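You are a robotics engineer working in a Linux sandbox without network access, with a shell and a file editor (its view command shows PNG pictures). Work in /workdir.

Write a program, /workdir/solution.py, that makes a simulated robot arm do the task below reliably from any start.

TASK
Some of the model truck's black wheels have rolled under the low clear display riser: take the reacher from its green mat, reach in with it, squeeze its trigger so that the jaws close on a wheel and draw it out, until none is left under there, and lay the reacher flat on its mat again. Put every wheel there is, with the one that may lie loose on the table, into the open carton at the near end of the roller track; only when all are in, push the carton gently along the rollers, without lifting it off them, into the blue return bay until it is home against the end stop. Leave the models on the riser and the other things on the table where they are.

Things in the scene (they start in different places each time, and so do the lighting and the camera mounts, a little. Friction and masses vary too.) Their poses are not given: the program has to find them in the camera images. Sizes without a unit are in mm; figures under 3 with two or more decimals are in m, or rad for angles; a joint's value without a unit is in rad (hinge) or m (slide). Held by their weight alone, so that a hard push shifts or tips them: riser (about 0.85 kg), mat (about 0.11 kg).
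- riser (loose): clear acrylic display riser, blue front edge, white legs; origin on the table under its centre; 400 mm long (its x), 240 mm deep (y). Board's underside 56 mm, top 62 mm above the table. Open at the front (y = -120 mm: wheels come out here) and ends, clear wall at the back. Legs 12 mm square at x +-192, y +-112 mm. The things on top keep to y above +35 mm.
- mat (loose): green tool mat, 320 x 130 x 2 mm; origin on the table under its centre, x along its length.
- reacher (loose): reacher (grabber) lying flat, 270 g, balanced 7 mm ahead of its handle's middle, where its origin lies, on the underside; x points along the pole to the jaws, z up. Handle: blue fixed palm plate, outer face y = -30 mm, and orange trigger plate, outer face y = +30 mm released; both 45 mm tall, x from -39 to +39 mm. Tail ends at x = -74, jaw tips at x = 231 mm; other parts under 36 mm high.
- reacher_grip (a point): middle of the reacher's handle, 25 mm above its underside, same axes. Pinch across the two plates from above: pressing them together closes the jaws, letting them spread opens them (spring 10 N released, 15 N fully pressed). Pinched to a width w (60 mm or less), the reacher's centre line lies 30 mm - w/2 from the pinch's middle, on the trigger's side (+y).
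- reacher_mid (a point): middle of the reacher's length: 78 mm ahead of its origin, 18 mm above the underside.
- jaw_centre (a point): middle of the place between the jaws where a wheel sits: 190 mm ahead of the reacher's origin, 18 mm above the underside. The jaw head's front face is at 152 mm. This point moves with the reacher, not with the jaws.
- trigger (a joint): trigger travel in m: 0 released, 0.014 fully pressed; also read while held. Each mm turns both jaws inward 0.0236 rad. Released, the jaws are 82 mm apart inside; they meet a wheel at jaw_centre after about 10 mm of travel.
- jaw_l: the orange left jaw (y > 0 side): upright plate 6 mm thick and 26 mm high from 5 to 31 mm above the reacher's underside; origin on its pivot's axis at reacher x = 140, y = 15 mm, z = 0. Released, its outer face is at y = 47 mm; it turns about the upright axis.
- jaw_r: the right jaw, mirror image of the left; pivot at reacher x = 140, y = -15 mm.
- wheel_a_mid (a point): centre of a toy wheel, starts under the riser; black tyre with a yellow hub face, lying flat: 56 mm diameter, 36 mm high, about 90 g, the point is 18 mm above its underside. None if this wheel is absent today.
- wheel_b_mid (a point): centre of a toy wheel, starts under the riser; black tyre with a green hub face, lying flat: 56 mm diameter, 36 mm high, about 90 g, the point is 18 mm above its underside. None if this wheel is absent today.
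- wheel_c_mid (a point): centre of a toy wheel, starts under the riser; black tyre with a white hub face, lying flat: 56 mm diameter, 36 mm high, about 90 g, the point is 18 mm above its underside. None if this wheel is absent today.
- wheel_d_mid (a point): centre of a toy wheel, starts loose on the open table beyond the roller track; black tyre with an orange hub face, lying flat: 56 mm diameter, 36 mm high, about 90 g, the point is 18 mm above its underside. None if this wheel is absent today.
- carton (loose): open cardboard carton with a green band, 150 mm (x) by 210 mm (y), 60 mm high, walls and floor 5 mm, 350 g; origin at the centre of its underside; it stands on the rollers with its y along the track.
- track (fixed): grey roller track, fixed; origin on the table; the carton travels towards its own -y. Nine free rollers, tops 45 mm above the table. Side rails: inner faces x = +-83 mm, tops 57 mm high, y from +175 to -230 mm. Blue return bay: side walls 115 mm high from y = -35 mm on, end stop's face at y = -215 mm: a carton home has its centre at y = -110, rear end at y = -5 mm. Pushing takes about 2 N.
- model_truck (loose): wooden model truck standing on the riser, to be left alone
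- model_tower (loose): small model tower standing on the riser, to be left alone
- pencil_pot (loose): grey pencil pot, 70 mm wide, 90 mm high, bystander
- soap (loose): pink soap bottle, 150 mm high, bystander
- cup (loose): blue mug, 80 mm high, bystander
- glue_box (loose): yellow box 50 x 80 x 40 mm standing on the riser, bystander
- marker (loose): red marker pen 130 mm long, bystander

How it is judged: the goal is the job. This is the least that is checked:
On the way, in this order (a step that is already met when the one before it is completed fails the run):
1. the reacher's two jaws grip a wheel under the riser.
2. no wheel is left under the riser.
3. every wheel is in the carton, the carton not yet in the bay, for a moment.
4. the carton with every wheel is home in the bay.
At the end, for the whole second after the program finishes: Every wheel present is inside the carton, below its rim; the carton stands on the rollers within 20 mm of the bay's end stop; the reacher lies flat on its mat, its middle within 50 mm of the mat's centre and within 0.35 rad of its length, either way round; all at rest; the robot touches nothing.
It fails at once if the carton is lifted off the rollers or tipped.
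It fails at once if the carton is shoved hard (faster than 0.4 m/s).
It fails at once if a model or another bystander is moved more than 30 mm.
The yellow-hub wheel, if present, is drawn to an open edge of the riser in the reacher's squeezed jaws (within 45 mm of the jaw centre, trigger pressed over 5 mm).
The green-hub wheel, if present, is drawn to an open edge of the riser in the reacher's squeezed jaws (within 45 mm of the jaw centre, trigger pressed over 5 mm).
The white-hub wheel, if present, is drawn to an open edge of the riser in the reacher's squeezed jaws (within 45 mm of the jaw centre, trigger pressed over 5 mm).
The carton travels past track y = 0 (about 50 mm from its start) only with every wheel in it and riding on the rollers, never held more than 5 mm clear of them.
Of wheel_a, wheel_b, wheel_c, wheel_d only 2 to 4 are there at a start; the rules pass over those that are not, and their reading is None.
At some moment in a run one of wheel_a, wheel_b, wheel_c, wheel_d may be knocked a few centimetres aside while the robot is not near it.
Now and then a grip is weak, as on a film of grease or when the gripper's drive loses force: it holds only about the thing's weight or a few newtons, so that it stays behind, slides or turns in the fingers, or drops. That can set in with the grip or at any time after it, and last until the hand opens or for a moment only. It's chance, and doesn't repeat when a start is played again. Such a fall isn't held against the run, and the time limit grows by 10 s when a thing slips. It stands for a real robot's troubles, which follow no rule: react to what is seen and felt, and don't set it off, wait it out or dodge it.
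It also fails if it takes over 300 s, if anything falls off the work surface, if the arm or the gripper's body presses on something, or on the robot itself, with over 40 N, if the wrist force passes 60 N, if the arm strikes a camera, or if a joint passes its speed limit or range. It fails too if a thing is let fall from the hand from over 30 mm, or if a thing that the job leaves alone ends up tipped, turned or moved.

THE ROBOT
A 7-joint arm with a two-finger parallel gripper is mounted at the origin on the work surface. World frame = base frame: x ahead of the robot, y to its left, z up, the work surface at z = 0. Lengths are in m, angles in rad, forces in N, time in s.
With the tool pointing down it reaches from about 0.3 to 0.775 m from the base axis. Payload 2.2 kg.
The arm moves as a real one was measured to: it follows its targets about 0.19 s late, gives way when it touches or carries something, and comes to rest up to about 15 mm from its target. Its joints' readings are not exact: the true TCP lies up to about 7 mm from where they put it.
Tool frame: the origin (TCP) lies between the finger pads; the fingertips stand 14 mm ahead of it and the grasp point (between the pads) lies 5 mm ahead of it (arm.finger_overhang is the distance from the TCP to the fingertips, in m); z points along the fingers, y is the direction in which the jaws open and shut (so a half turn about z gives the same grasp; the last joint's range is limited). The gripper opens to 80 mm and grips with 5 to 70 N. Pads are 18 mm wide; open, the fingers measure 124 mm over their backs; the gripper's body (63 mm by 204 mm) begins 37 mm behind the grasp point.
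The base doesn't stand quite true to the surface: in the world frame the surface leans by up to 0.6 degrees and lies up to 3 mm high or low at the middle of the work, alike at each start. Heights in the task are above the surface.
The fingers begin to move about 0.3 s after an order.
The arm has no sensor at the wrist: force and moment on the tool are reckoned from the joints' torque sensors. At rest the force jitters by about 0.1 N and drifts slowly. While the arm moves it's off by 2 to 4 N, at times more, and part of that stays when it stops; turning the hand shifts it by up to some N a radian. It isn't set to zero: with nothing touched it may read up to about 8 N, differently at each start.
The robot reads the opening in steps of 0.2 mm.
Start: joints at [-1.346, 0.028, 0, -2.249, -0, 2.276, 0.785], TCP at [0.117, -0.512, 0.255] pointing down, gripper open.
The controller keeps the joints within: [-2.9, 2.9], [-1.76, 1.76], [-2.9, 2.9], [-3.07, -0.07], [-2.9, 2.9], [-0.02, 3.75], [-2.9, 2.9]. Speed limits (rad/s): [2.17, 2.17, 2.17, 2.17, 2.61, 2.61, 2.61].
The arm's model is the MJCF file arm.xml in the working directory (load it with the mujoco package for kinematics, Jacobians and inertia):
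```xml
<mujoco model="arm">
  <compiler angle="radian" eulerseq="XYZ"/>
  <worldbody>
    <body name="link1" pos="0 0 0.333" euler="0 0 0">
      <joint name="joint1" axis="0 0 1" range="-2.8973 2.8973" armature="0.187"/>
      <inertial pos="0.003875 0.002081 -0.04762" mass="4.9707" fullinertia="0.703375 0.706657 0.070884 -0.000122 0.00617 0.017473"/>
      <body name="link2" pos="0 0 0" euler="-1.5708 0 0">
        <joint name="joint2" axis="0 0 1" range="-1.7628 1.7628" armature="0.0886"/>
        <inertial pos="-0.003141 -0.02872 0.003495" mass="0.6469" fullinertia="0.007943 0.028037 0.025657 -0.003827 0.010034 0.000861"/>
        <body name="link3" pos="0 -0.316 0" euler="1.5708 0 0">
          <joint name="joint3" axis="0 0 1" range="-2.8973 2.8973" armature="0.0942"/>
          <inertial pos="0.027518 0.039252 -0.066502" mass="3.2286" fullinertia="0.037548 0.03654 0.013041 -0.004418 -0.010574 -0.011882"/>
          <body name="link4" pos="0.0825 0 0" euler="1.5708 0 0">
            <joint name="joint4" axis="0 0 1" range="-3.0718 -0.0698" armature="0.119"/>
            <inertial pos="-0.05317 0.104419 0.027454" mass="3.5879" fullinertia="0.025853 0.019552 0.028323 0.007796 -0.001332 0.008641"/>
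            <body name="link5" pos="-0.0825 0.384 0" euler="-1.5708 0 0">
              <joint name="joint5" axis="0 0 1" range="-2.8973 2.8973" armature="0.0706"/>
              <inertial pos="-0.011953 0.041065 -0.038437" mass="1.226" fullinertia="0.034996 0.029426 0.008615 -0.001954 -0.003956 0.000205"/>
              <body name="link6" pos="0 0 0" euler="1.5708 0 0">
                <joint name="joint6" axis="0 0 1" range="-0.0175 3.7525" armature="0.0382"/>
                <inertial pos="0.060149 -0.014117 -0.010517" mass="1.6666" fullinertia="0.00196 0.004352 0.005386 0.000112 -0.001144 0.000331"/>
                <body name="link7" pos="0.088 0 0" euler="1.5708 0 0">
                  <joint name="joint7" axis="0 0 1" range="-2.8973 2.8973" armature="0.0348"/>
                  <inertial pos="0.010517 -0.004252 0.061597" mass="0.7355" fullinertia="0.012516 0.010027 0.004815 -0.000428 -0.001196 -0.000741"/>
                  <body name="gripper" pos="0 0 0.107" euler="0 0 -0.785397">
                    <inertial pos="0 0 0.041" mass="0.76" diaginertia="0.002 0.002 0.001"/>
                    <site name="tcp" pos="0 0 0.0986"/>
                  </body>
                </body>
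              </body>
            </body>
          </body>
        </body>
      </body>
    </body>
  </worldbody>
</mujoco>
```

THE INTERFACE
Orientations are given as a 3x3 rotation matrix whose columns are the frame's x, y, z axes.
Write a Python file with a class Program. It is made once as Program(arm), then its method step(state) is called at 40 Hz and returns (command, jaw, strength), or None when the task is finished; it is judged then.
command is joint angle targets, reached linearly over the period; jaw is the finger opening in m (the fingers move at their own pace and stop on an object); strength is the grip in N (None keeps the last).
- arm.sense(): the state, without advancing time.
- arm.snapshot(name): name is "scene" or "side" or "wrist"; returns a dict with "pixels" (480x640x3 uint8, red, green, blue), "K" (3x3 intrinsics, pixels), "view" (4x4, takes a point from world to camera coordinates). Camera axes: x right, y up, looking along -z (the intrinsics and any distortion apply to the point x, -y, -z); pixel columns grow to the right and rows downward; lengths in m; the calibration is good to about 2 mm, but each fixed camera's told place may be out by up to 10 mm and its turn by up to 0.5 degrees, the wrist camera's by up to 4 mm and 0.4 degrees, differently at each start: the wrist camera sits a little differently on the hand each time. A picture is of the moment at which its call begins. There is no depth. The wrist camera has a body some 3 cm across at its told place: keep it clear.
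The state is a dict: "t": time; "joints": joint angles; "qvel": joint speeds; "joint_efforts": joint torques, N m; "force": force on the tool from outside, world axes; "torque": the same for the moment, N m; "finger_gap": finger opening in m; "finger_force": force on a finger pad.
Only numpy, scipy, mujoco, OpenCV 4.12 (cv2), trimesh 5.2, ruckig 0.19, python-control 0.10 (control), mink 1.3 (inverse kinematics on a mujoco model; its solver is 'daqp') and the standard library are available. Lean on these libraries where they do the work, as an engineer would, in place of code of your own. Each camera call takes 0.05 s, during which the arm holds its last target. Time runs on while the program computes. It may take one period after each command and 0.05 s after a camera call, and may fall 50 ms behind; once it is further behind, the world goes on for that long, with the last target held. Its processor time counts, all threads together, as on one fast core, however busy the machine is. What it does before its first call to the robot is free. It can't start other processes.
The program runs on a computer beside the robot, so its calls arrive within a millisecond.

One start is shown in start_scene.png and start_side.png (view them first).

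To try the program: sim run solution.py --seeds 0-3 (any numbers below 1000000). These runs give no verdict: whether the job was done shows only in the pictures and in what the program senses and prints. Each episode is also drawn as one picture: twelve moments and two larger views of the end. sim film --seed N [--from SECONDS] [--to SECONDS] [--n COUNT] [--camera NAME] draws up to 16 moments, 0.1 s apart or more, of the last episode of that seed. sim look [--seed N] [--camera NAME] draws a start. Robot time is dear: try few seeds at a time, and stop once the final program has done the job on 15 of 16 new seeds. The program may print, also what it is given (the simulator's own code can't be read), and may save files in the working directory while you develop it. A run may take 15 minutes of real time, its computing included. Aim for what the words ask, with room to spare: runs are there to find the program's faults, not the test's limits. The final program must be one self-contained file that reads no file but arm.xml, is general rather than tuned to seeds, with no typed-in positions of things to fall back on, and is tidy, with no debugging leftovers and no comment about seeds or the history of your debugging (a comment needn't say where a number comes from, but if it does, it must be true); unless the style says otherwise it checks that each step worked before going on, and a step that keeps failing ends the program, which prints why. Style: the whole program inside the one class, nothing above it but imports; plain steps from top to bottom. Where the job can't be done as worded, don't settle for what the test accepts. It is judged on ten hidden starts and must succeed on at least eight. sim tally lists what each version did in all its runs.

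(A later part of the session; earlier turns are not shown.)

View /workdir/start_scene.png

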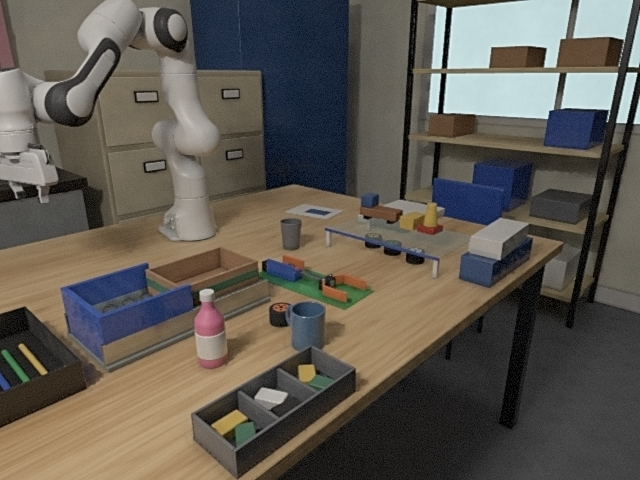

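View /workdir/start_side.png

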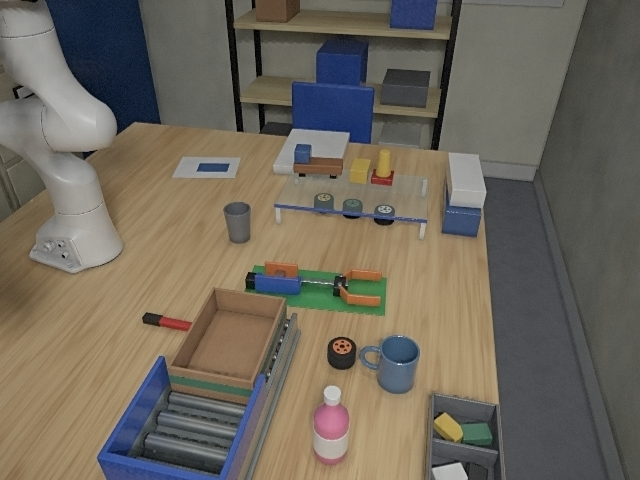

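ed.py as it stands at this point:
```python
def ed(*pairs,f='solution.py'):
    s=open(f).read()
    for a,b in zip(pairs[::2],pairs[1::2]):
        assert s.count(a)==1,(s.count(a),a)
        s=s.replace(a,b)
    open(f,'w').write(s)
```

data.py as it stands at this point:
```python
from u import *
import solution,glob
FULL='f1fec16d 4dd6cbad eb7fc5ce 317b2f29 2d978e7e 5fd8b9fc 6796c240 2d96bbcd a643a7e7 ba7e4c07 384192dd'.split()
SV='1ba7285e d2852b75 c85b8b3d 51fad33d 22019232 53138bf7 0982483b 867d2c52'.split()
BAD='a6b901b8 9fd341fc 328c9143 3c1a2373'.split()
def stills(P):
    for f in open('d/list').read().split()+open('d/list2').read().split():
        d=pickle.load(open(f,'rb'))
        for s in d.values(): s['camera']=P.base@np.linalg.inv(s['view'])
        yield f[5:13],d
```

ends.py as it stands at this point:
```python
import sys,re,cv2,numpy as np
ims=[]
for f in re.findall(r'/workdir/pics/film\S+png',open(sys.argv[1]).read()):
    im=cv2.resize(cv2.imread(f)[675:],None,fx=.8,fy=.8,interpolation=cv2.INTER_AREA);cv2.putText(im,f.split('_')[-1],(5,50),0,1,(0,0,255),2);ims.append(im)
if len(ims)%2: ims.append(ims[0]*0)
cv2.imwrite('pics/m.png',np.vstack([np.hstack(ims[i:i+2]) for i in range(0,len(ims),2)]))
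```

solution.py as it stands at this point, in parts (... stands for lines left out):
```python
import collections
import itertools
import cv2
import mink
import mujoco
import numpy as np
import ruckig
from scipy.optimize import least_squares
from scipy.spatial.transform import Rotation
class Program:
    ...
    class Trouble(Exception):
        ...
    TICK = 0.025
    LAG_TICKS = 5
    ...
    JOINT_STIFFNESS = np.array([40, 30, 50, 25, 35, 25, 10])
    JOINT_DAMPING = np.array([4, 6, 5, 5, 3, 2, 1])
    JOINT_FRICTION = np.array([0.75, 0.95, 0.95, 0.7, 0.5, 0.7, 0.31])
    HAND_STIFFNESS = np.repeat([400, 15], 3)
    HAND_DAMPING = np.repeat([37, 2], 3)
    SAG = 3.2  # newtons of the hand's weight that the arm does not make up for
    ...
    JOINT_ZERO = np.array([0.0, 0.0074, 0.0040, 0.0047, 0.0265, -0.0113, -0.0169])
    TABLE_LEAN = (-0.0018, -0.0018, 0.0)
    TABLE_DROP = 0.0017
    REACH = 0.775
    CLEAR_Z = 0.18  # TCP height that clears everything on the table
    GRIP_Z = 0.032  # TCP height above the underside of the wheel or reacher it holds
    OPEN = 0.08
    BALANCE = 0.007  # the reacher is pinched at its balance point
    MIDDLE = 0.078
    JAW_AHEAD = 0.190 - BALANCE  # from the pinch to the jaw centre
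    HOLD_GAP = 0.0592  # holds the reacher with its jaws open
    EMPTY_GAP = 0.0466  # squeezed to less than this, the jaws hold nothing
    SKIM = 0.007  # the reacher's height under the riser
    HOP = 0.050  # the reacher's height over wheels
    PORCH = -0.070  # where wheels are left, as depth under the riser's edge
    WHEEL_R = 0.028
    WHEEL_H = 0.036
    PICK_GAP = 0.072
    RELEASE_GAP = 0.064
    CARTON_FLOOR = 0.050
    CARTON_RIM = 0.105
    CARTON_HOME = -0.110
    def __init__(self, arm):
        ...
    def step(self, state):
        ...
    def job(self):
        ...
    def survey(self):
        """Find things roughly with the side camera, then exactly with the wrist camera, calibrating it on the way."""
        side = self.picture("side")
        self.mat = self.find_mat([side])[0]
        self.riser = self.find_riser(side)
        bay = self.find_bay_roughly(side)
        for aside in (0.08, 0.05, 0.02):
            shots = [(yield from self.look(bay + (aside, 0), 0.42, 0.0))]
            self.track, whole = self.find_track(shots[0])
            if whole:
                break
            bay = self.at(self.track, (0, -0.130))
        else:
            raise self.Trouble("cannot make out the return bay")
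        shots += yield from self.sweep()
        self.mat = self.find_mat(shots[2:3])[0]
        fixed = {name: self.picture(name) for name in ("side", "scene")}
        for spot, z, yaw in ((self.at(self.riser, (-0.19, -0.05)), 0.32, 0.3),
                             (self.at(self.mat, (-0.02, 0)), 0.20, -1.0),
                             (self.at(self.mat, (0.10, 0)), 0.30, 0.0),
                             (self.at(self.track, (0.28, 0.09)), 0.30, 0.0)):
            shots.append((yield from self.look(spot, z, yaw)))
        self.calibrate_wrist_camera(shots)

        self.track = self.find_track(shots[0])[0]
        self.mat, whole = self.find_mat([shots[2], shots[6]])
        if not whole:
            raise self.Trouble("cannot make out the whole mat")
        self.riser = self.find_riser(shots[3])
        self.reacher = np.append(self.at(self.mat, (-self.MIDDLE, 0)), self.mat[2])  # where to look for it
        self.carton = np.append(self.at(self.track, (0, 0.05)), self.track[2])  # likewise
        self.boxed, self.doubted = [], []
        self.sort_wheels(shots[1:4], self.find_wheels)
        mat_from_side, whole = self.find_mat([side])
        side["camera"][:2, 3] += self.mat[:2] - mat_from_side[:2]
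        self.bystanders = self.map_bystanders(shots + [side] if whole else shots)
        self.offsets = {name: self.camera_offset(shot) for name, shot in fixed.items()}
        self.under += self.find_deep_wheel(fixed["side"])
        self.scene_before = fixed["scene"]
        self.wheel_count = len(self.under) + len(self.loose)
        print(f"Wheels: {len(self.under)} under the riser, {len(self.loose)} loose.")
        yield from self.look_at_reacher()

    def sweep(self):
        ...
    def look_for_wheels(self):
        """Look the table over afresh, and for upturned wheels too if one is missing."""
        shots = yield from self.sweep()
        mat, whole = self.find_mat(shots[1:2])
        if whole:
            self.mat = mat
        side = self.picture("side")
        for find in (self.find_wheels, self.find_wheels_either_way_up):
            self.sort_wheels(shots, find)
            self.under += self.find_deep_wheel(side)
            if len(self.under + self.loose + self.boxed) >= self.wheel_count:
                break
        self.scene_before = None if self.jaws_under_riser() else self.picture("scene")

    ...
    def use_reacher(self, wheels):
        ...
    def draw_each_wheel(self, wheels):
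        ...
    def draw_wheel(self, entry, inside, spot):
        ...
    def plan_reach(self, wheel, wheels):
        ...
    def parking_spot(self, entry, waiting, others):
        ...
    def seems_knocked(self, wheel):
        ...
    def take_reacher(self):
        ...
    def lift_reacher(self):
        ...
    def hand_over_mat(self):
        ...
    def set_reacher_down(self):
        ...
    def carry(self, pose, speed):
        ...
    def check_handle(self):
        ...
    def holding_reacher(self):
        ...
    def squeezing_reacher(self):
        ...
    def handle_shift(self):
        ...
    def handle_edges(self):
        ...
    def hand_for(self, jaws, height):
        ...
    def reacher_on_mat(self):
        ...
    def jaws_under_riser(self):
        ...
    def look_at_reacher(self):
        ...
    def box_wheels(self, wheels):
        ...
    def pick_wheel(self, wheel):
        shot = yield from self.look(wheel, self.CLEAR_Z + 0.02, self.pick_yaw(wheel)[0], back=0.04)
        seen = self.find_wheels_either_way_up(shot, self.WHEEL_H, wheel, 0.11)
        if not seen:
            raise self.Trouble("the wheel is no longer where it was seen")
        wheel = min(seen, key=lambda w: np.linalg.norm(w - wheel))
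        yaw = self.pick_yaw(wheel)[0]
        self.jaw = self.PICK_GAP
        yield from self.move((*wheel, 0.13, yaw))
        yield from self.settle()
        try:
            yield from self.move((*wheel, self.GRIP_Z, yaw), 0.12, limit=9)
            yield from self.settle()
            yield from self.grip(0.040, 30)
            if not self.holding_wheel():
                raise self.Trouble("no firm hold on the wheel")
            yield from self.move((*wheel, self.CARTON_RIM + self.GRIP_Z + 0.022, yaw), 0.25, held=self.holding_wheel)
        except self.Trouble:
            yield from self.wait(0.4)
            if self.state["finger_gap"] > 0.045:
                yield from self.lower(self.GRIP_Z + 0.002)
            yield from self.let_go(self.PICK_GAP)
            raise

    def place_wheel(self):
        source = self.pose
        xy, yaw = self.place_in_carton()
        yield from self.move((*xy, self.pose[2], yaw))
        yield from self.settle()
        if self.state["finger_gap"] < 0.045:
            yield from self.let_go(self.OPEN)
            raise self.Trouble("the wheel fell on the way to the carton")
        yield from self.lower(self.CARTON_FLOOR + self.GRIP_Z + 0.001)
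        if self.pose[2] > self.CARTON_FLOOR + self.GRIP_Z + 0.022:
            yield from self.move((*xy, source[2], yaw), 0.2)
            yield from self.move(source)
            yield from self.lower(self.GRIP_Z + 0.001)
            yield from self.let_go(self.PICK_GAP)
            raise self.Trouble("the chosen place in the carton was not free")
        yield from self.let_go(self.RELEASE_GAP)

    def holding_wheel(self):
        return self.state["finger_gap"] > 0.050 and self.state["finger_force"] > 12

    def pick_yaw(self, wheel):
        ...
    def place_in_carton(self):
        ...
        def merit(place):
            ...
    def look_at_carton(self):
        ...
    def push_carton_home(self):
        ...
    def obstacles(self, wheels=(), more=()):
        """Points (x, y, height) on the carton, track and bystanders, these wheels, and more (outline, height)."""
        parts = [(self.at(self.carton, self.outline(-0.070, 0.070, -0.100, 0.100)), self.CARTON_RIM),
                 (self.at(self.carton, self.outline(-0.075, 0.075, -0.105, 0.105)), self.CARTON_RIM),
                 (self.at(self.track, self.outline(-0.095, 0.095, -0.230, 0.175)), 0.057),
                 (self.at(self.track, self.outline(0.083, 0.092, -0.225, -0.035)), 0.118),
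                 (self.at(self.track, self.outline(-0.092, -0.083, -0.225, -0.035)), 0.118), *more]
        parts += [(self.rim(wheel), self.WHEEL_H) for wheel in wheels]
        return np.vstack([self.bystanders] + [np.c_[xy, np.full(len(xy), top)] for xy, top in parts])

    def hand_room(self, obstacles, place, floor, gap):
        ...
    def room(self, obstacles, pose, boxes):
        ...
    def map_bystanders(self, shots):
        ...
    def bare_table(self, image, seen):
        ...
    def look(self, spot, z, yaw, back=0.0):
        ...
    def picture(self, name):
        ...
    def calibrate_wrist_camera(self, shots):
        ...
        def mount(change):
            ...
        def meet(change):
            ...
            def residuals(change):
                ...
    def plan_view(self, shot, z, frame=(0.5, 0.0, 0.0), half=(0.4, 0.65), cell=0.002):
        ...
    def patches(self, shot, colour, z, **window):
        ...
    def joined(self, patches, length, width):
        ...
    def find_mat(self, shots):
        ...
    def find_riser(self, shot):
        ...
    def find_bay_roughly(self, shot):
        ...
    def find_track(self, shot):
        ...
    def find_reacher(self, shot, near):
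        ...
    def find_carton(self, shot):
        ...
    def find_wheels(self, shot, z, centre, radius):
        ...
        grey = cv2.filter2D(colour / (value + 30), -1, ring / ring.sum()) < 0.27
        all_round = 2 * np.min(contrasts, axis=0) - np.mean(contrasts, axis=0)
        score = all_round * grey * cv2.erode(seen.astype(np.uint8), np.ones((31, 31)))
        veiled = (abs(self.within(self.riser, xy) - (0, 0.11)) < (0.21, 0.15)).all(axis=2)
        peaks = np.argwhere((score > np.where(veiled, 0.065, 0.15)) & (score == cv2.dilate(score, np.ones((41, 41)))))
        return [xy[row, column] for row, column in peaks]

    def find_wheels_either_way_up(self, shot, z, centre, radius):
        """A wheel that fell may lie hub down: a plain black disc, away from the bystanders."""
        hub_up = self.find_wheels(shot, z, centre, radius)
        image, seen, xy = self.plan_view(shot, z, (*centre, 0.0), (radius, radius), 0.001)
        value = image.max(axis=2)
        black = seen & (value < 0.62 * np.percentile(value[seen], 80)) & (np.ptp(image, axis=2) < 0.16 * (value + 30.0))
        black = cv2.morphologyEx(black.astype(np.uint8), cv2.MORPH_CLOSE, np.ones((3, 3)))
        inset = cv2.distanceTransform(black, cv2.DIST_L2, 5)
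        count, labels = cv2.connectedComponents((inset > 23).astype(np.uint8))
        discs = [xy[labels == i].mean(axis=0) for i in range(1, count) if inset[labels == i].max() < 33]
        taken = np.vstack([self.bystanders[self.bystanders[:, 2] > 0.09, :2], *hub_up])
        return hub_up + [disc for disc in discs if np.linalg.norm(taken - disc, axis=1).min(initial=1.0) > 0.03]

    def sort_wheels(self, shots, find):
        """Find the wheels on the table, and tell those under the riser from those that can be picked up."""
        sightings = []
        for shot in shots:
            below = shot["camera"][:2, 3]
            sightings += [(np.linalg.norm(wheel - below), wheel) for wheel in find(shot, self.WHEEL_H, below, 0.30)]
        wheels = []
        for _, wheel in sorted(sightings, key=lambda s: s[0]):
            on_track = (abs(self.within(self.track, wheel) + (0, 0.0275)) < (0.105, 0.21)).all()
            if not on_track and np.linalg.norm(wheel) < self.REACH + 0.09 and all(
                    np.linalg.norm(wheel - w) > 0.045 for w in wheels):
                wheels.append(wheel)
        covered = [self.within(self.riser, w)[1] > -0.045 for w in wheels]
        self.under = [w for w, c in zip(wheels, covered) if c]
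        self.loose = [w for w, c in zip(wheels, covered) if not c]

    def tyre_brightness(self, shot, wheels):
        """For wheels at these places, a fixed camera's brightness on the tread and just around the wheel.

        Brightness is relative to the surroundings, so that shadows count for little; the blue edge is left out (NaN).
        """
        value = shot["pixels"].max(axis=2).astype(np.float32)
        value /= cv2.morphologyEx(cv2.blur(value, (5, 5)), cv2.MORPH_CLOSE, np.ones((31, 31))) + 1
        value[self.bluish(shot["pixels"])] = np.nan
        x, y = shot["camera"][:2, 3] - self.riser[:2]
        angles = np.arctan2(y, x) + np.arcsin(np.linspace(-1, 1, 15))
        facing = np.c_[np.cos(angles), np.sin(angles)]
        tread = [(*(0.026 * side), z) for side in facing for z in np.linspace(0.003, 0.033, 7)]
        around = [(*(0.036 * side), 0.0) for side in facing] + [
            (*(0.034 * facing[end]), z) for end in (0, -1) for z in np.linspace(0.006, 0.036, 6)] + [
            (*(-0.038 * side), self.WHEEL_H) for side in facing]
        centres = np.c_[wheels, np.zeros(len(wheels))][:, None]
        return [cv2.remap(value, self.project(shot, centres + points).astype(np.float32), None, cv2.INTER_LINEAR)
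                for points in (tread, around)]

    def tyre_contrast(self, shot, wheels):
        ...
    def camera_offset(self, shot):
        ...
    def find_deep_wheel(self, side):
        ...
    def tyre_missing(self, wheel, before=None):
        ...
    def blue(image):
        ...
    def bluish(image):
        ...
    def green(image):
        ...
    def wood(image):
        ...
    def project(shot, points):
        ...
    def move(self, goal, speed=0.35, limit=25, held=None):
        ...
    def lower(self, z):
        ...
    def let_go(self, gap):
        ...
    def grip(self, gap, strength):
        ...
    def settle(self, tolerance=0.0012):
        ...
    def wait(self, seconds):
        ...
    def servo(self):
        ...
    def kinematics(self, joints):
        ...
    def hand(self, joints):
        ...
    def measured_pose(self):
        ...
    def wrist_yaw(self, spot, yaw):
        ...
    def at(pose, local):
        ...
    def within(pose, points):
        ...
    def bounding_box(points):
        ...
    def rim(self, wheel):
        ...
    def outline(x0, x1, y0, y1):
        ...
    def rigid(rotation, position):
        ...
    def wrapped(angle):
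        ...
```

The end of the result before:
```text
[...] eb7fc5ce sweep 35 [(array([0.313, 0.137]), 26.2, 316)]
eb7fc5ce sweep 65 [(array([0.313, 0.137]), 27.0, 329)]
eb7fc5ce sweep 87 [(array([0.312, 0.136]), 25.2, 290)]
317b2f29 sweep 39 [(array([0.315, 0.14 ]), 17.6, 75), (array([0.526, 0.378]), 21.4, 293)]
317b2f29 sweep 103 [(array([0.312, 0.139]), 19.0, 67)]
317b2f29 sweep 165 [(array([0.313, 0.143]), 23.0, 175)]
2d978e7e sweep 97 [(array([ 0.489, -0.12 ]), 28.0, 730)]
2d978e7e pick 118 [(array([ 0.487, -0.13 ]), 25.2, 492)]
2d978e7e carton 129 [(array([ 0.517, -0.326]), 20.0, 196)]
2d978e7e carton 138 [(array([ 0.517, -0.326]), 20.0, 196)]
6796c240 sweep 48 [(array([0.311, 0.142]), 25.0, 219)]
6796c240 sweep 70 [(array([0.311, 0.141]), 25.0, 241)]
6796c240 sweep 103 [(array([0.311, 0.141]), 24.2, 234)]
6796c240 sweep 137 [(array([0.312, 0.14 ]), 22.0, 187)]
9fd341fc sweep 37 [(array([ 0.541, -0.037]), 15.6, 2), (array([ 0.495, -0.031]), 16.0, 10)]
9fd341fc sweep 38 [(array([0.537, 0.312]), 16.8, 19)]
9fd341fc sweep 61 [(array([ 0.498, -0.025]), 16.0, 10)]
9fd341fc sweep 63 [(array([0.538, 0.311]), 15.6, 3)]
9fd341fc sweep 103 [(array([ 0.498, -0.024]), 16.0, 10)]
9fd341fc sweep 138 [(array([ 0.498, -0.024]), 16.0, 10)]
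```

```bash
cd /workdir; python - <<'E'
from ed import ed
ed('''    def find_wheels_either_way_up(self, shot, z, centre, radius):
        """A wheel that fell may lie hub down: a plain black disc, away from the bystanders."""''',
'''    def find_wheels_any_way_up(self, shot, z, centre, radius):
        """A wheel that fell may lie hub down or stand on its tread: a plain black blob, away from other things."""''',
'''(inset > 23)''','(inset > 17)',
'''        discs = [xy[labels == i].mean(axis=0) for i in range(1, count) if inset[labels == i].max() < 33]
        taken = np.vstack([self.bystanders[self.bystanders[:, 2] > 0.09, :2], *hub_up])
        return hub_up + [disc for disc in discs if np.linalg.norm(taken - disc, axis=1).min(initial=1.0) > 0.03]
''','''        blobs = [xy[labels == i].mean(axis=0) for i in range(1, count) if inset[labels == i].max() < 33]
        taken = np.vstack([self.bystanders[self.bystanders[:, 2] > 0.05, :2], *hub_up])
        return hub_up + [blob for blob in blobs if self.within(self.riser, blob)[1] < 0.06
                         and np.linalg.norm(taken - blob, axis=1).min(initial=1.0) > 0.03]
''',
'''            on_track = (abs(self.within(self.track, wheel) + (0, 0.0275)) < (0.105, 0.21)).all()
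            if not on_track and np.linalg.norm(wheel) < self.REACH + 0.09 and all(
                    np.linalg.norm(wheel - w) > 0.045 for w in wheels):
''','''            if self.on_table(wheel) and all(np.linalg.norm(wheel - w) > 0.045 for w in wheels):
''',
'''    def tyre_brightness(self''','''    def on_table(self, spot):
        """Near enough for the arm, and off the track."""
        on_track = (abs(self.within(self.track, spot) + (0, 0.0275)) < (0.105, 0.205)).all()
        return np.linalg.norm(spot) < self.REACH + 0.09 and not on_track

    def tyre_brightness(self''',
'''seen = self.find_wheels_either_way_up(shot, self.WHEEL_H, wheel, 0.11)''','''seen = list(filter(self.on_table, self.find_wheels_any_way_up(shot, self.WHEEL_H, wheel, 0.11)))''',
'''            yield from self.grip(0.040, 30)
''','''            yield from self.grip(0.022, 30)
''',
'''            if self.state["finger_gap"] > 0.045:
                yield from self.lower''','''            if self.wheel_between_fingers():
                yield from self.lower''',
'''        if self.state["finger_gap"] < 0.045:
''','''        if not self.wheel_between_fingers():
''',
'''        return self.state["finger_gap"] > 0.050 and self.state["finger_force"] > 12
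''','''        return self.wheel_between_fingers() and self.state["finger_force"] > 12

    def wheel_between_fingers(self):
        """Across its tread, or across its faces if it stood on its tread after a fall."""
        return self.state["finger_gap"] > 0.050 or abs(self.state["finger_gap"] - self.WHEEL_H) < 0.003
''')
s=open('solution.py').read().replace('either_way_up','any_way_up');open('solution.py','w').write(s)
E
cat > t6.py <<'E'
from data import *
P=solution.Program(None)
for h in ['rim']+FULL+BAD:
    r=run(h);vars(P).update(r['v'])
    if 'bystanders' not in r['v']: continue
    for s in r['shots']:
        if s['name']!='wrist' or s.get('by')!='look' or s['t']<17: continue
        z=s['hand'][2,3];c=s['camera'][:2,3]
        if z>.34: a=(s,.036,c,.3)
        elif abs(z-.2)<.005: a=(s,.036,c,.11)
        else: continue
        b=[w for w in P.find_wheels_any_way_up(*a)[len(P.find_wheels(*a)):] if P.on_table(w)]
        if b: print(h,round(s['t']),round(z,2),[(w.round(3),np.linalg.norm(P.bystanders[:,:2]-w,axis=1).min().round(3)) for w in b])
E
python t6.py
```

```text
rim 97 0.39 [(array([ 0.489, -0.119]), np.float64(0.171))]
rim 118 0.2 [(array([ 0.487, -0.13 ]), np.float64(0.163))]
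4dd6cbad 57 0.36 [(array([0.311, 0.125]), np.float64(0.025)), (array([0.331, 0.146]), np.float64(0.006))]
4dd6cbad 79 0.36 [(array([0.33 , 0.144]), np.float64(0.004))]
4dd6cbad 121 0.36 [(array([0.311, 0.124]), np.float64(0.026)), (array([0.346, 0.163]), np.float64(0.022))]
4dd6cbad 168 0.36 [(array([0.322, 0.133]), np.float64(0.012))]
317b2f29 37 0.36 [(array([ 0.451, -0.148]), np.float64(0.105))]
317b2f29 102 0.36 [(array([ 0.476, -0.147]), np.float64(0.126)), (array([ 0.489, -0.147]), np.float64(0.112)), (array([ 0.495, -0.147]), np.float64(0.107))]
317b2f29 163 0.36 [(array([ 0.517, -0.147]), np.float64(0.085)), (array([ 0.55 , -0.148]), np.float64(0.052))]
2d978e7e 97 0.39 [(array([ 0.489, -0.119]), np.float64(0.171))]
2d978e7e 118 0.2 [(array([ 0.487, -0.13 ]), np.float64(0.163))]
328c9143 56 0.39 [(array([ 0.483, -0.148]), np.float64(0.169))]
```

```bash
cd /workdir; python - <<'E'
from ed import ed
ed('(0.105, 0.205)','(0.105, 0.21)','self.bystanders[self.bystanders[:, 2] > 0.05, :2]','self.bystanders[:, :2]')
E
python t6.py; awk 'length>120' solution.py; (cat solution.py devtail.py; echo "FAULTS=[('place_wheel',1.0,'drop')]"; cat inj.py) > injB.py; sim run injB.py --seeds 4,8 > out; cat out;  python ends.py out
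```

View /workdir/pics/m.png

```text
rim 97 0.39 [(array([ 0.489, -0.119]), np.float64(0.171))]
rim 118 0.2 [(array([ 0.487, -0.13 ]), np.float64(0.163))]
2d978e7e 97 0.39 [(array([ 0.489, -0.119]), np.float64(0.171))]
2d978e7e 118 0.2 [(array([ 0.487, -0.13 ]), np.float64(0.163))]
seed 4: ran (135.63 s, 5.98 s of it while the program computed)
  peaks (forces smoothed over 0.04 s; joint_speed as a share of its limit): {'wrist_N': 8.04, 'joint_speed': 0.72}
  printed:
    Wheels: 2 under the riser, 0 loose.
    71 s, boxing the wheels: the grip gave way
    91 s, boxing the wheels: the wheel fell on the way to the carton
    Done at 134 s: 2 wheels in the carton, carton home.
    d/run_2d978e7e.pkl
seed 8: ran (97.56 s, 3.83 s of it while the program computed)
  peaks (forces smoothed over 0.04 s; joint_speed as a share of its limit): {'wrist_N': 17.76, 'joint_speed': 0.62}
  printed:
    Wheels: 1 under the riser, 1 loose.
    Done at 96 s: 2 wheels in the carton, carton home.
    d/run_a643a7e7.pkl
seed 4 drawn, picture: /workdir/pics/film_80_4.png
seed 8 drawn, picture: /workdir/pics/film_80_8.png
2 run
```

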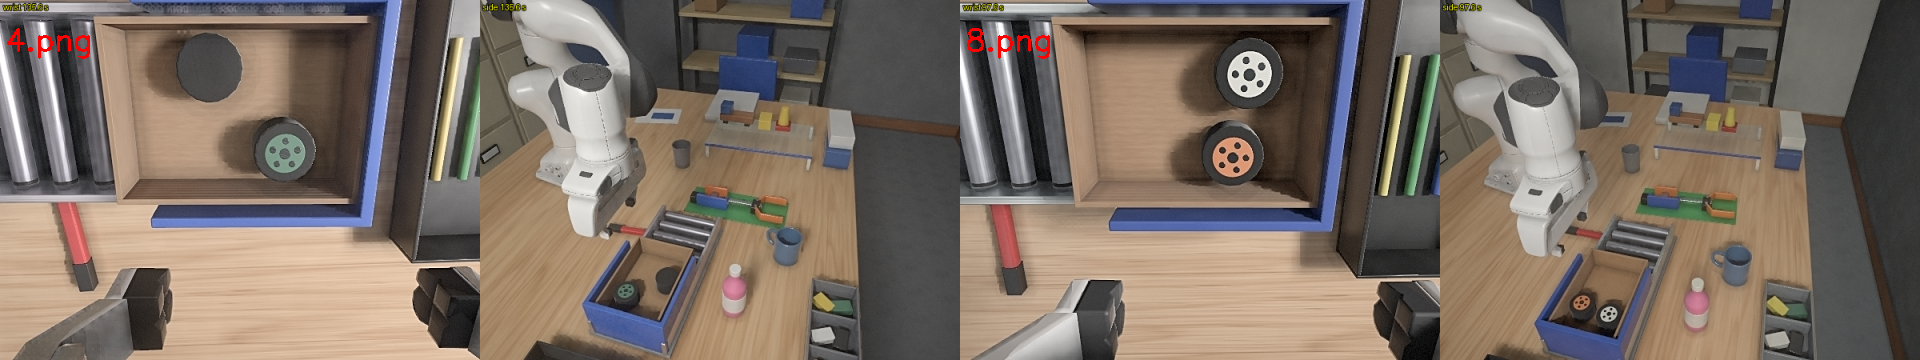

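```bash
cd /workdir; sim run solution.py --seeds 200-203 > o1; grep -v "drawn, pic" o1; sim run solution.py --seeds 204-207 > o2; grep -v "drawn, pic" o2; cat o1 o2 > out; python ends.py out
```

View /workdir/pics/m.png

```text
seed 200: ran (141.81 s, 4.81 s of it while the program computed)
  peaks (forces smoothed over 0.04 s; joint_speed as a share of its limit): {'wrist_N': 7.85, 'joint_speed': 0.58}
  printed:
    Wheels: 2 under the riser, 0 loose.
    68 s, boxing the wheels: the grip gave way
    85 s, boxing the wheels: the grip gave way
    Done at 140 s: 2 wheels in the carton, carton home.
seed 201: ran (147.8 s, 5.78 s of it while the program computed)
  peaks (forces smoothed over 0.04 s; joint_speed as a share of its limit): {'wrist_N': 7.89, 'joint_speed': 0.69}
  printed:
    Wheels: 2 under the riser, 1 loose.
    36 s, drawing the wheels out: the wheel has moved since it was seen
    Done at 146 s: 3 wheels in the carton, carton home.
seed 202: ran (223.52 s, 7.25 s of it while the program computed)
  peaks (forces smoothed over 0.04 s; joint_speed as a share of its limit): {'wrist_N': 5.48, 'joint_speed': 0.74}
  printed:
    Wheels: 3 under the riser, 1 loose.
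    46 s, drawing the wheels out: the wheel has moved since it was seen
    63 s, boxing the wheels: the grip gave way
    110 s, drawing the wheels out: the wheel has moved since it was seen
    Done at 222 s: 4 wheels in the carton, carton home.
seed 203: ran (142.99 s, 4.09 s of it while the program computed)
  peaks (forces smoothed over 0.04 s; joint_speed as a share of its limit): {'wrist_N': 7.55, 'joint_speed': 0.74}
  printed:
    Wheels: 3 under the riser, 1 loose.
    Done at 142 s: 4 wheels in the carton, carton home.
4 run
seed 204: ran (142.9 s, 5.72 s of it while the program computed)
  peaks (forces smoothed over 0.04 s; joint_speed as a share of its limit): {'wrist_N': 8.39, 'joint_speed': 0.66}
  printed:
    Wheels: 2 under the riser, 0 loose.
    46 s, drawing the wheels out: the wheel has moved since it was seen
    Done at 141 s: 2 wheels in the carton, carton home.
seed 205: ran (147.5 s, 4.88 s of it while the program computed)
  peaks (forces smoothed over 0.04 s; joint_speed as a share of its limit): {'wrist_N': 7.56, 'joint_speed': 0.7}
  printed:
    Wheels: 3 under the riser, 1 loose.
    Done at 146 s: 4 wheels in the carton, carton home.
seed 206: ran (134.44 s, 4.34 s of it while the program computed)
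  peaks (forces smoothed over 0.04 s; joint_speed as a share of its limit): {'wrist_N': 9.03, 'joint_speed': 0.63}
  printed:
    Wheels: 3 under the riser, 0 loose.
    Done at 133 s: 3 wheels in the carton, carton home.
seed 207: ran (122.72 s, 4.67 s of it while the program computed)
  peaks (forces smoothed over 0.04 s; joint_speed as a share of its limit): {'wrist_N': 5.11, 'joint_speed': 0.67}
  printed:
    Wheels: 2 under the riser, 1 loose.
    Done at 121 s: 3 wheels in the carton, carton home.
4 run
```

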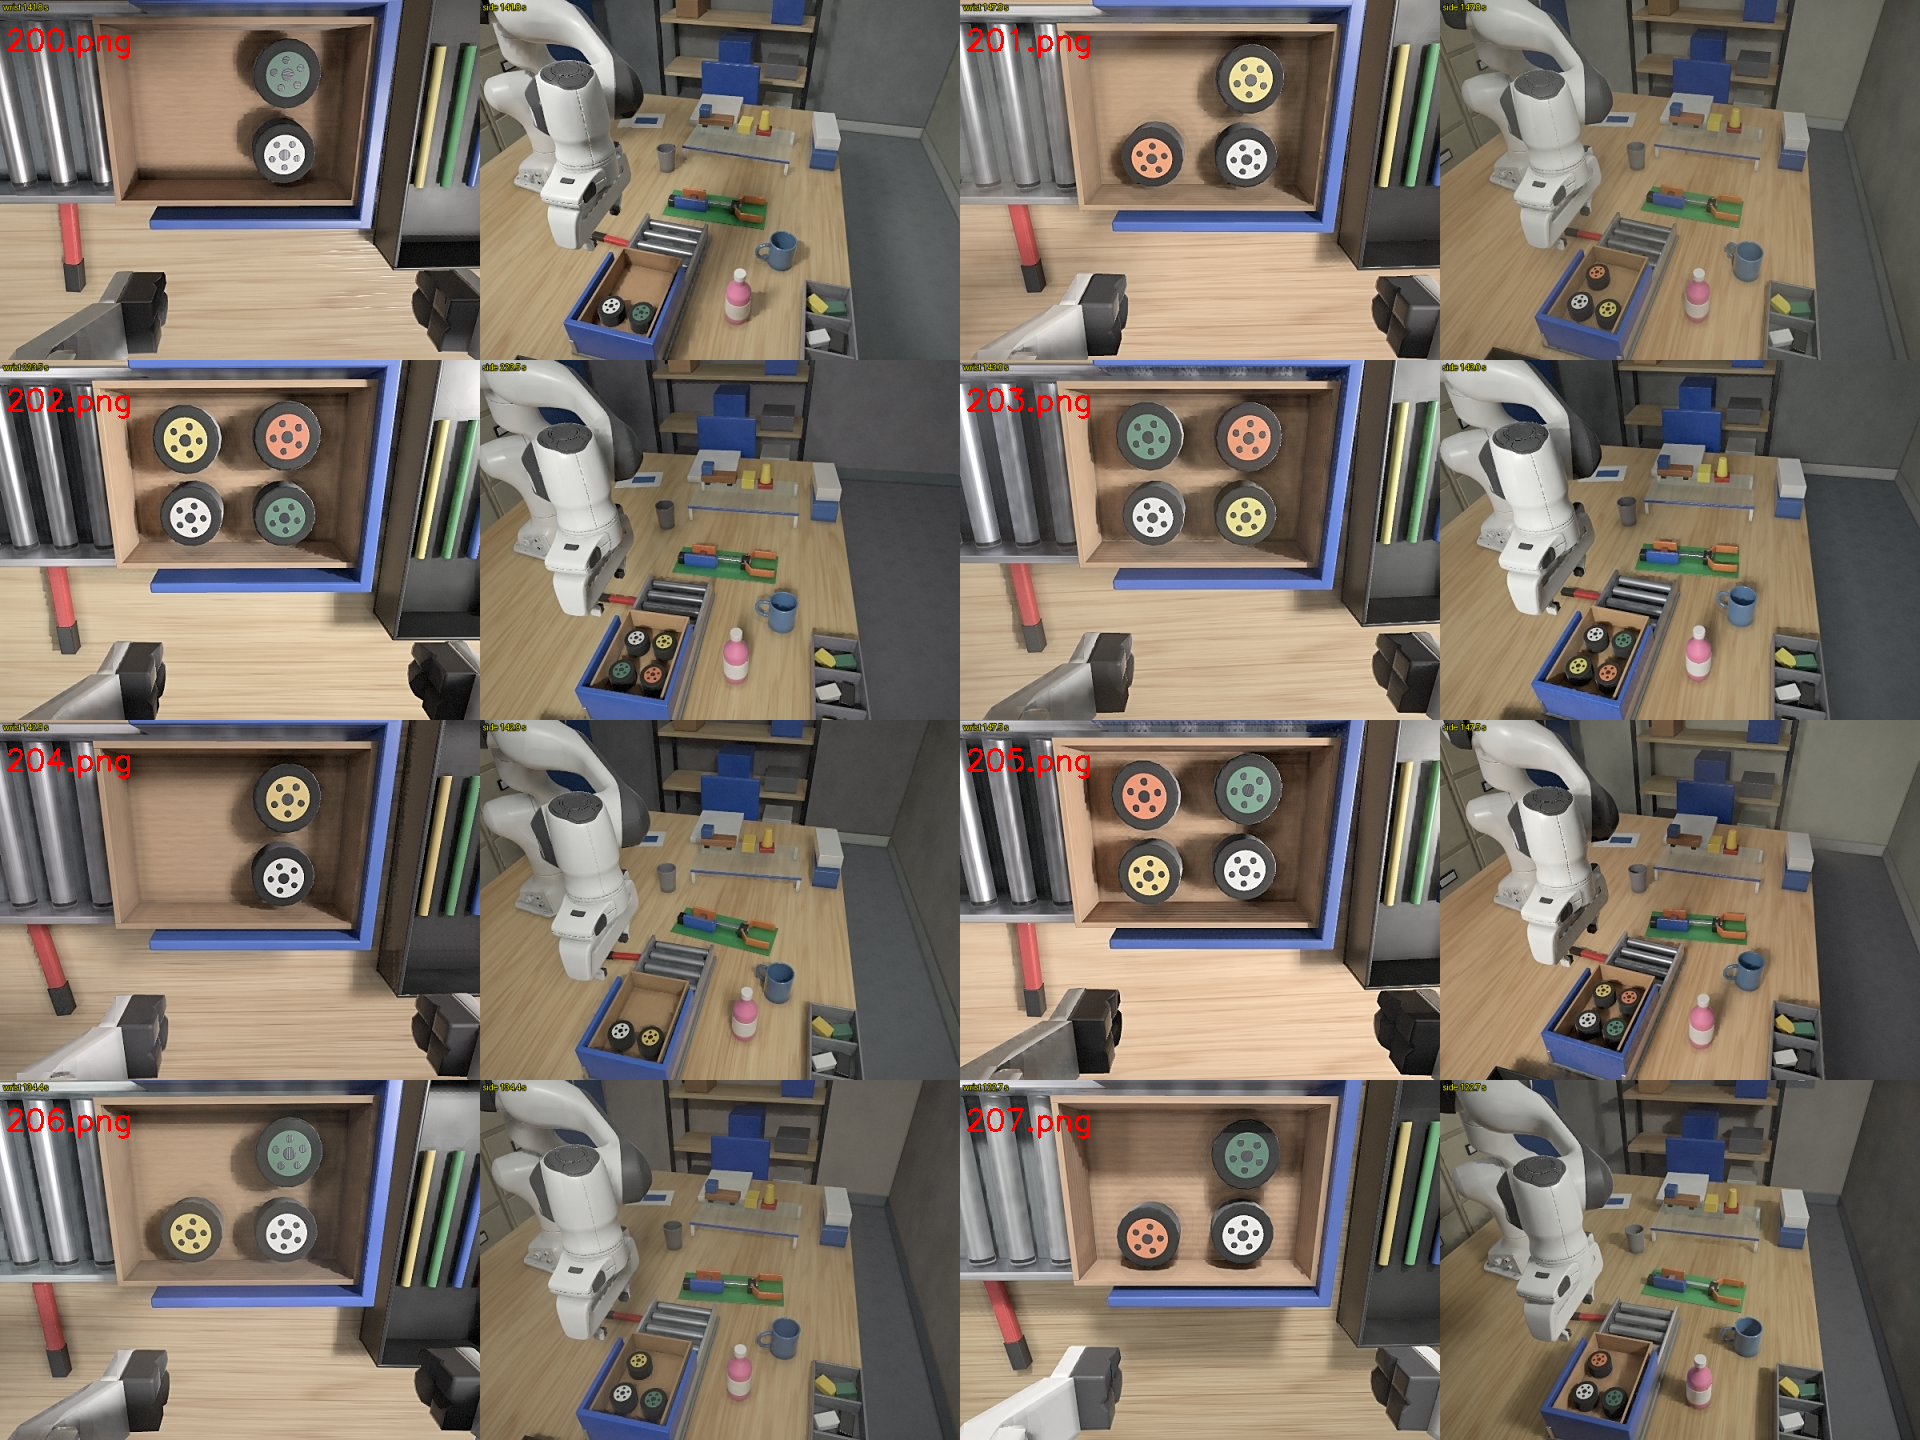

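```bash
cd /workdir; sim run solution.py --seeds 208-211 > o3; grep -v "drawn, pic" o3; sim run solution.py --seeds 212-215 > o4; grep -v "drawn, pic" o4; cat o3 o4 > out; python ends.py out; sim tally | tail -6
```

View /workdir/pics/m.png

```text
seed 208: ran (98.31 s, 4.11 s of it while the program computed)
  peaks (forces smoothed over 0.04 s; joint_speed as a share of its limit): {'wrist_N': 8.45, 'joint_speed': 0.57}
  printed:
    Wheels: 1 under the riser, 1 loose.
    Done at 97 s: 2 wheels in the carton, carton home.
seed 209: ran (145.55 s, 4.25 s of it while the program computed)
  peaks (forces smoothed over 0.04 s; joint_speed as a share of its limit): {'wrist_N': 7.83, 'joint_speed': 0.75}
  printed:
    Wheels: 3 under the riser, 1 loose.
    Done at 144 s: 4 wheels in the carton, carton home.
seed 210: ran (216.61 s, 7.46 s of it while the program computed)
  peaks (forces smoothed over 0.04 s; joint_speed as a share of its limit): {'wrist_N': 8.96, 'joint_speed': 0.75}
  printed:
    Wheels: 3 under the riser, 1 loose.
    56 s, drawing the wheels out: the wheel has moved since it was seen
    141 s, boxing the wheels: the grip gave way
    160 s, boxing the wheels: the grip gave way
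    Done at 215 s: 4 wheels in the carton, carton home.
seed 211: ran (97.43 s, 4.01 s of it while the program computed)
  peaks (forces smoothed over 0.04 s; joint_speed as a share of its limit): {'wrist_N': 8.81, 'joint_speed': 0.64}
  printed:
    Wheels: 1 under the riser, 1 loose.
    Done at 96 s: 2 wheels in the carton, carton home.
4 run
seed 212: ran (140.99 s, 6.04 s of it while the program computed)
  peaks (forces smoothed over 0.04 s; joint_speed as a share of its limit): {'wrist_N': 8.39, 'joint_speed': 0.74}
  printed:
    Wheels: 2 under the riser, 1 loose.
    83 s, boxing the wheels: the grip gave way
    Done at 140 s: 3 wheels in the carton, carton home.
seed 213: ran (147.63 s, 4.41 s of it while the program computed)
  peaks (forces smoothed over 0.04 s; joint_speed as a share of its limit): {'wrist_N': 9.26, 'joint_speed': 0.76}
  printed:
    Wheels: 3 under the riser, 1 loose.
    Done at 146 s: 4 wheels in the carton, carton home.
seed 214: ran (137.14 s, 4.89 s of it while the program computed)
  peaks (forces smoothed over 0.04 s; joint_speed as a share of its limit): {'wrist_N': 9.58, 'joint_speed': 0.71}
  printed:
    Wheels: 2 under the riser, 0 loose.
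    35 s, drawing the wheels out: the wheel has moved since it was seen
    Done at 136 s: 2 wheels in the carton, carton home.
seed 215: ran (167.09 s, 6.02 s of it while the program computed)
  peaks (forces smoothed over 0.04 s; joint_speed as a share of its limit): {'wrist_N': 8.56, 'joint_speed': 0.64}
  printed:
    Wheels: 2 under the riser, 0 loose.
    36 s, drawing the wheels out: the wheel has moved since it was seen
    69 s, drawing the wheels out: the wheel drawn out last has moved
    Done at 166 s: 2 wheels in the carton, carton home.
4 run
version 16, solution.py: 8 runs, on seeds 100-107; peak wrist force 12 N, highest fall 0 mm, largest shift of a thing to be left alone 0 mm
version 17, sv.py: 12 runs, on seeds 20-29,103,106; peak wrist force 2 N, highest fall 0 mm, largest shift of a thing to be left alone 0 mm
version 18, dev.py: 4 runs, on seeds 25,29,103,106; peak wrist force 11 N, highest fall 0 mm, largest shift of a thing to be left alone 0 mm
version 19, injB.py: 1 runs, on seeds 4; peak wrist force 5 N, highest fall 36 mm, largest shift of a thing to be left alone 0 mm
version 20, injB.py: 2 runs, on seeds 4,8; peak wrist force 18 N, highest fall 52 mm, largest shift of a thing to be left alone 0 mm
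version 21, solution.py as it stands: 16 runs, on seeds 200-215; peak wrist force 10 N, highest fall 0 mm, largest shift of a thing to be left alone 0 mm
```

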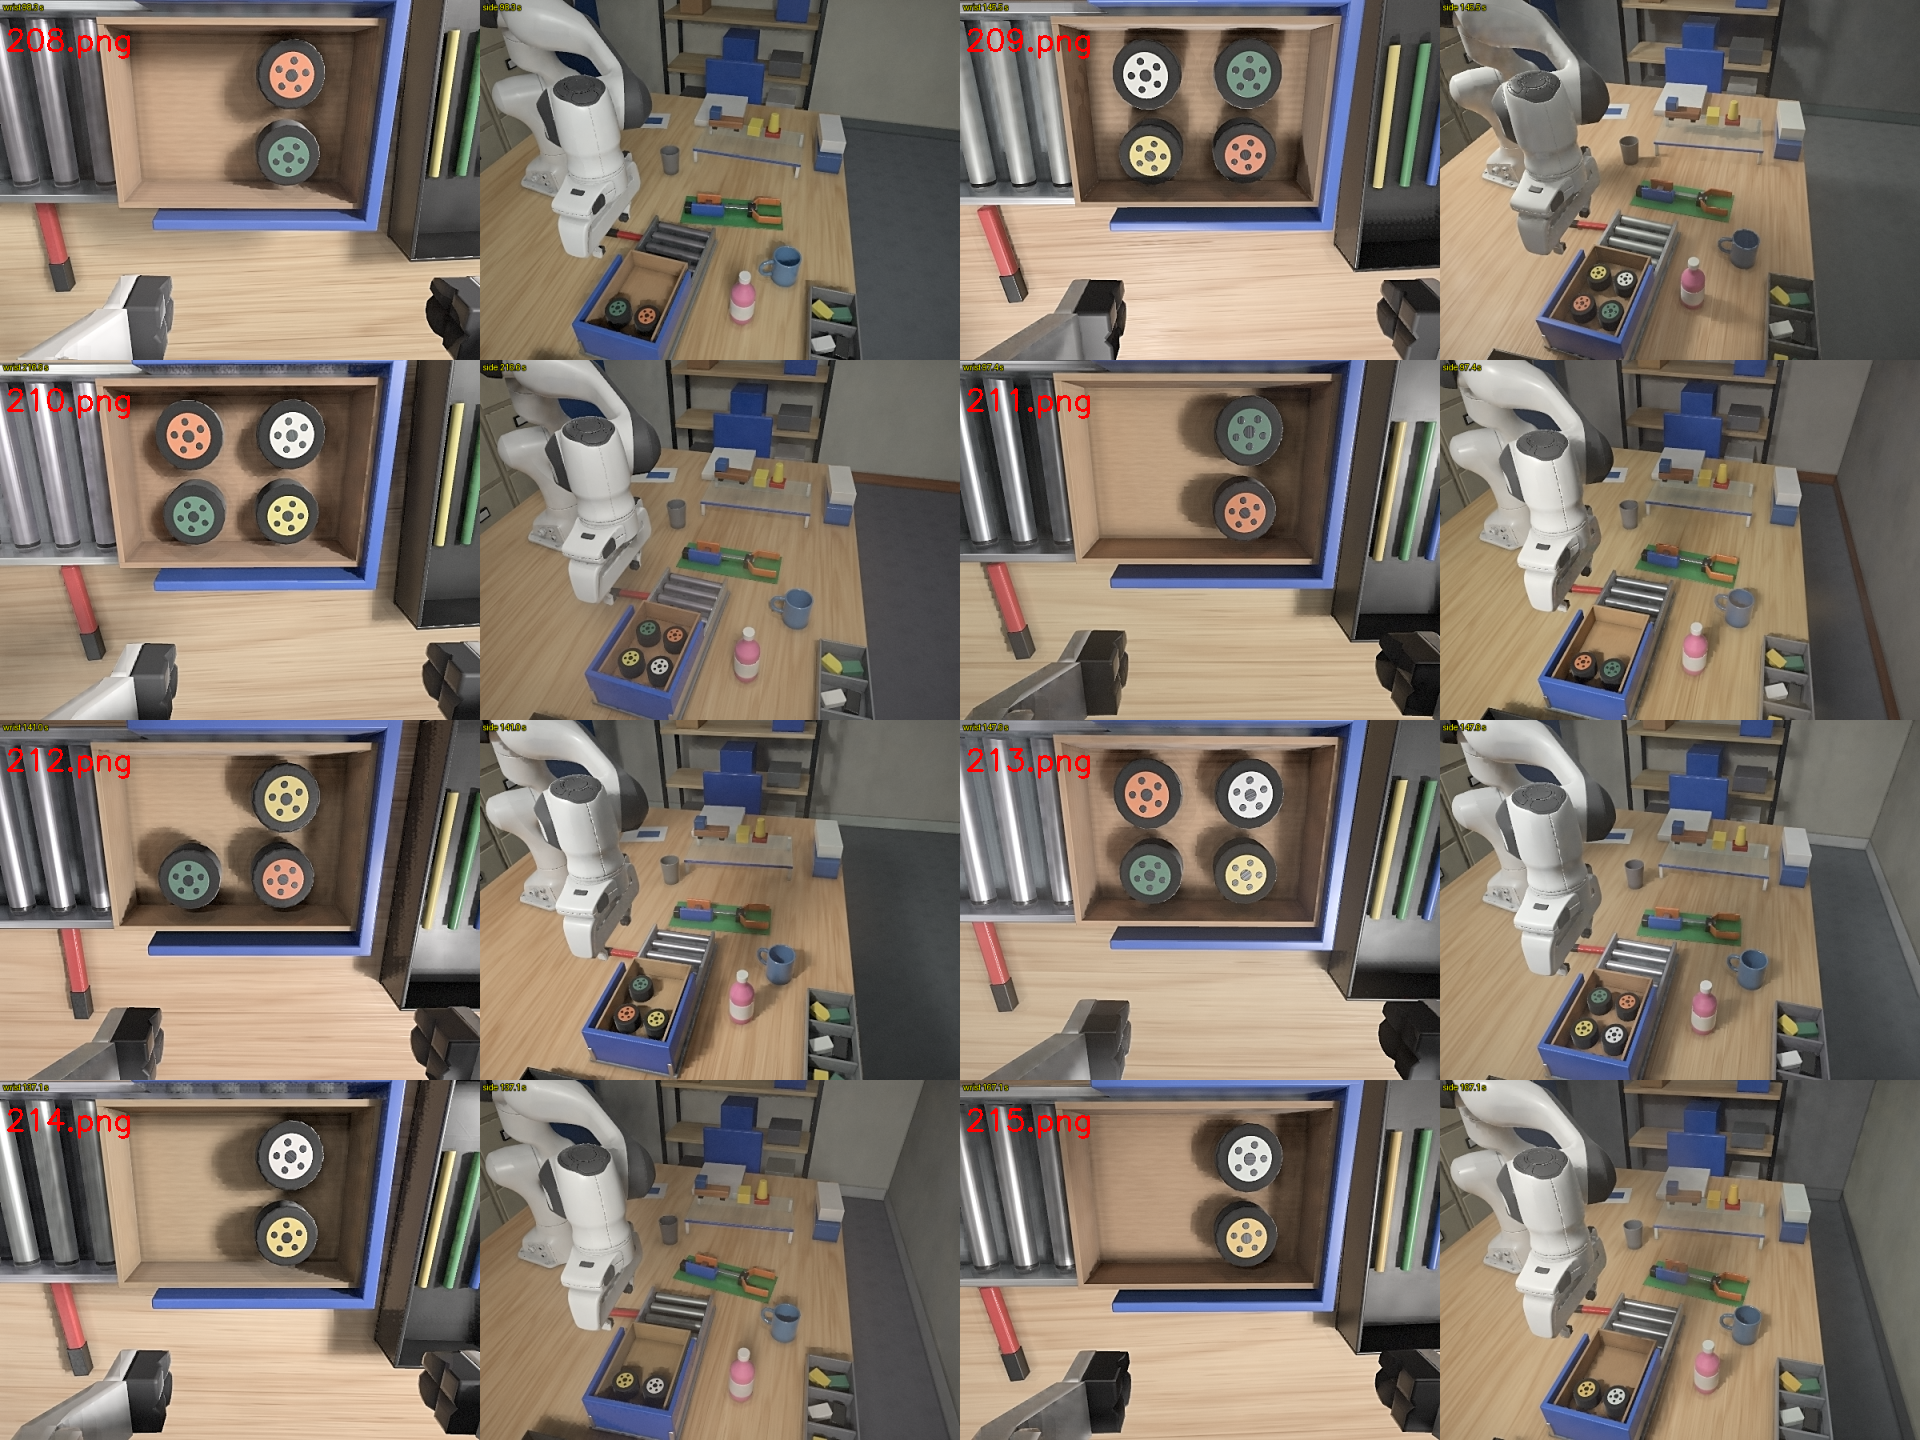

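```bash
cd /workdir; grep -n -i -E "seed|debug|pickle|open\(|imwrite|TODO" solution.py; grep -n -E "^[^ ]" solution.py; grep -n "print(" solution.py; wc -l solution.py; sim tally | tail -1
```

```text
1:import collections
2:import itertools
4:import cv2
5:import mink
6:import mujoco
7:import numpy as np
8:import ruckig
9:from scipy.optimize import least_squares
10:from scipy.spatial.transform import Rotation
13:class Program:
85:            print(f"Giving up at {state['t']:.0f} s: {why}")
110:                print(f"{self.state['t']:.0f} s, {name}: {why}")
121:        print(f"Done at {self.state['t']:.0f} s: {len(self.boxed)} wheels in the carton, carton home.")
163:        print(f"Wheels: {len(self.under)} under the riser, {len(self.loose)} loose.")
1012 solution.py
version 21, solution.py as it stands: 16 runs, on seeds 200-215; peak wrist force 10 N, highest fall 0 mm, largest shift of a thing to be left alone 0 mm
```

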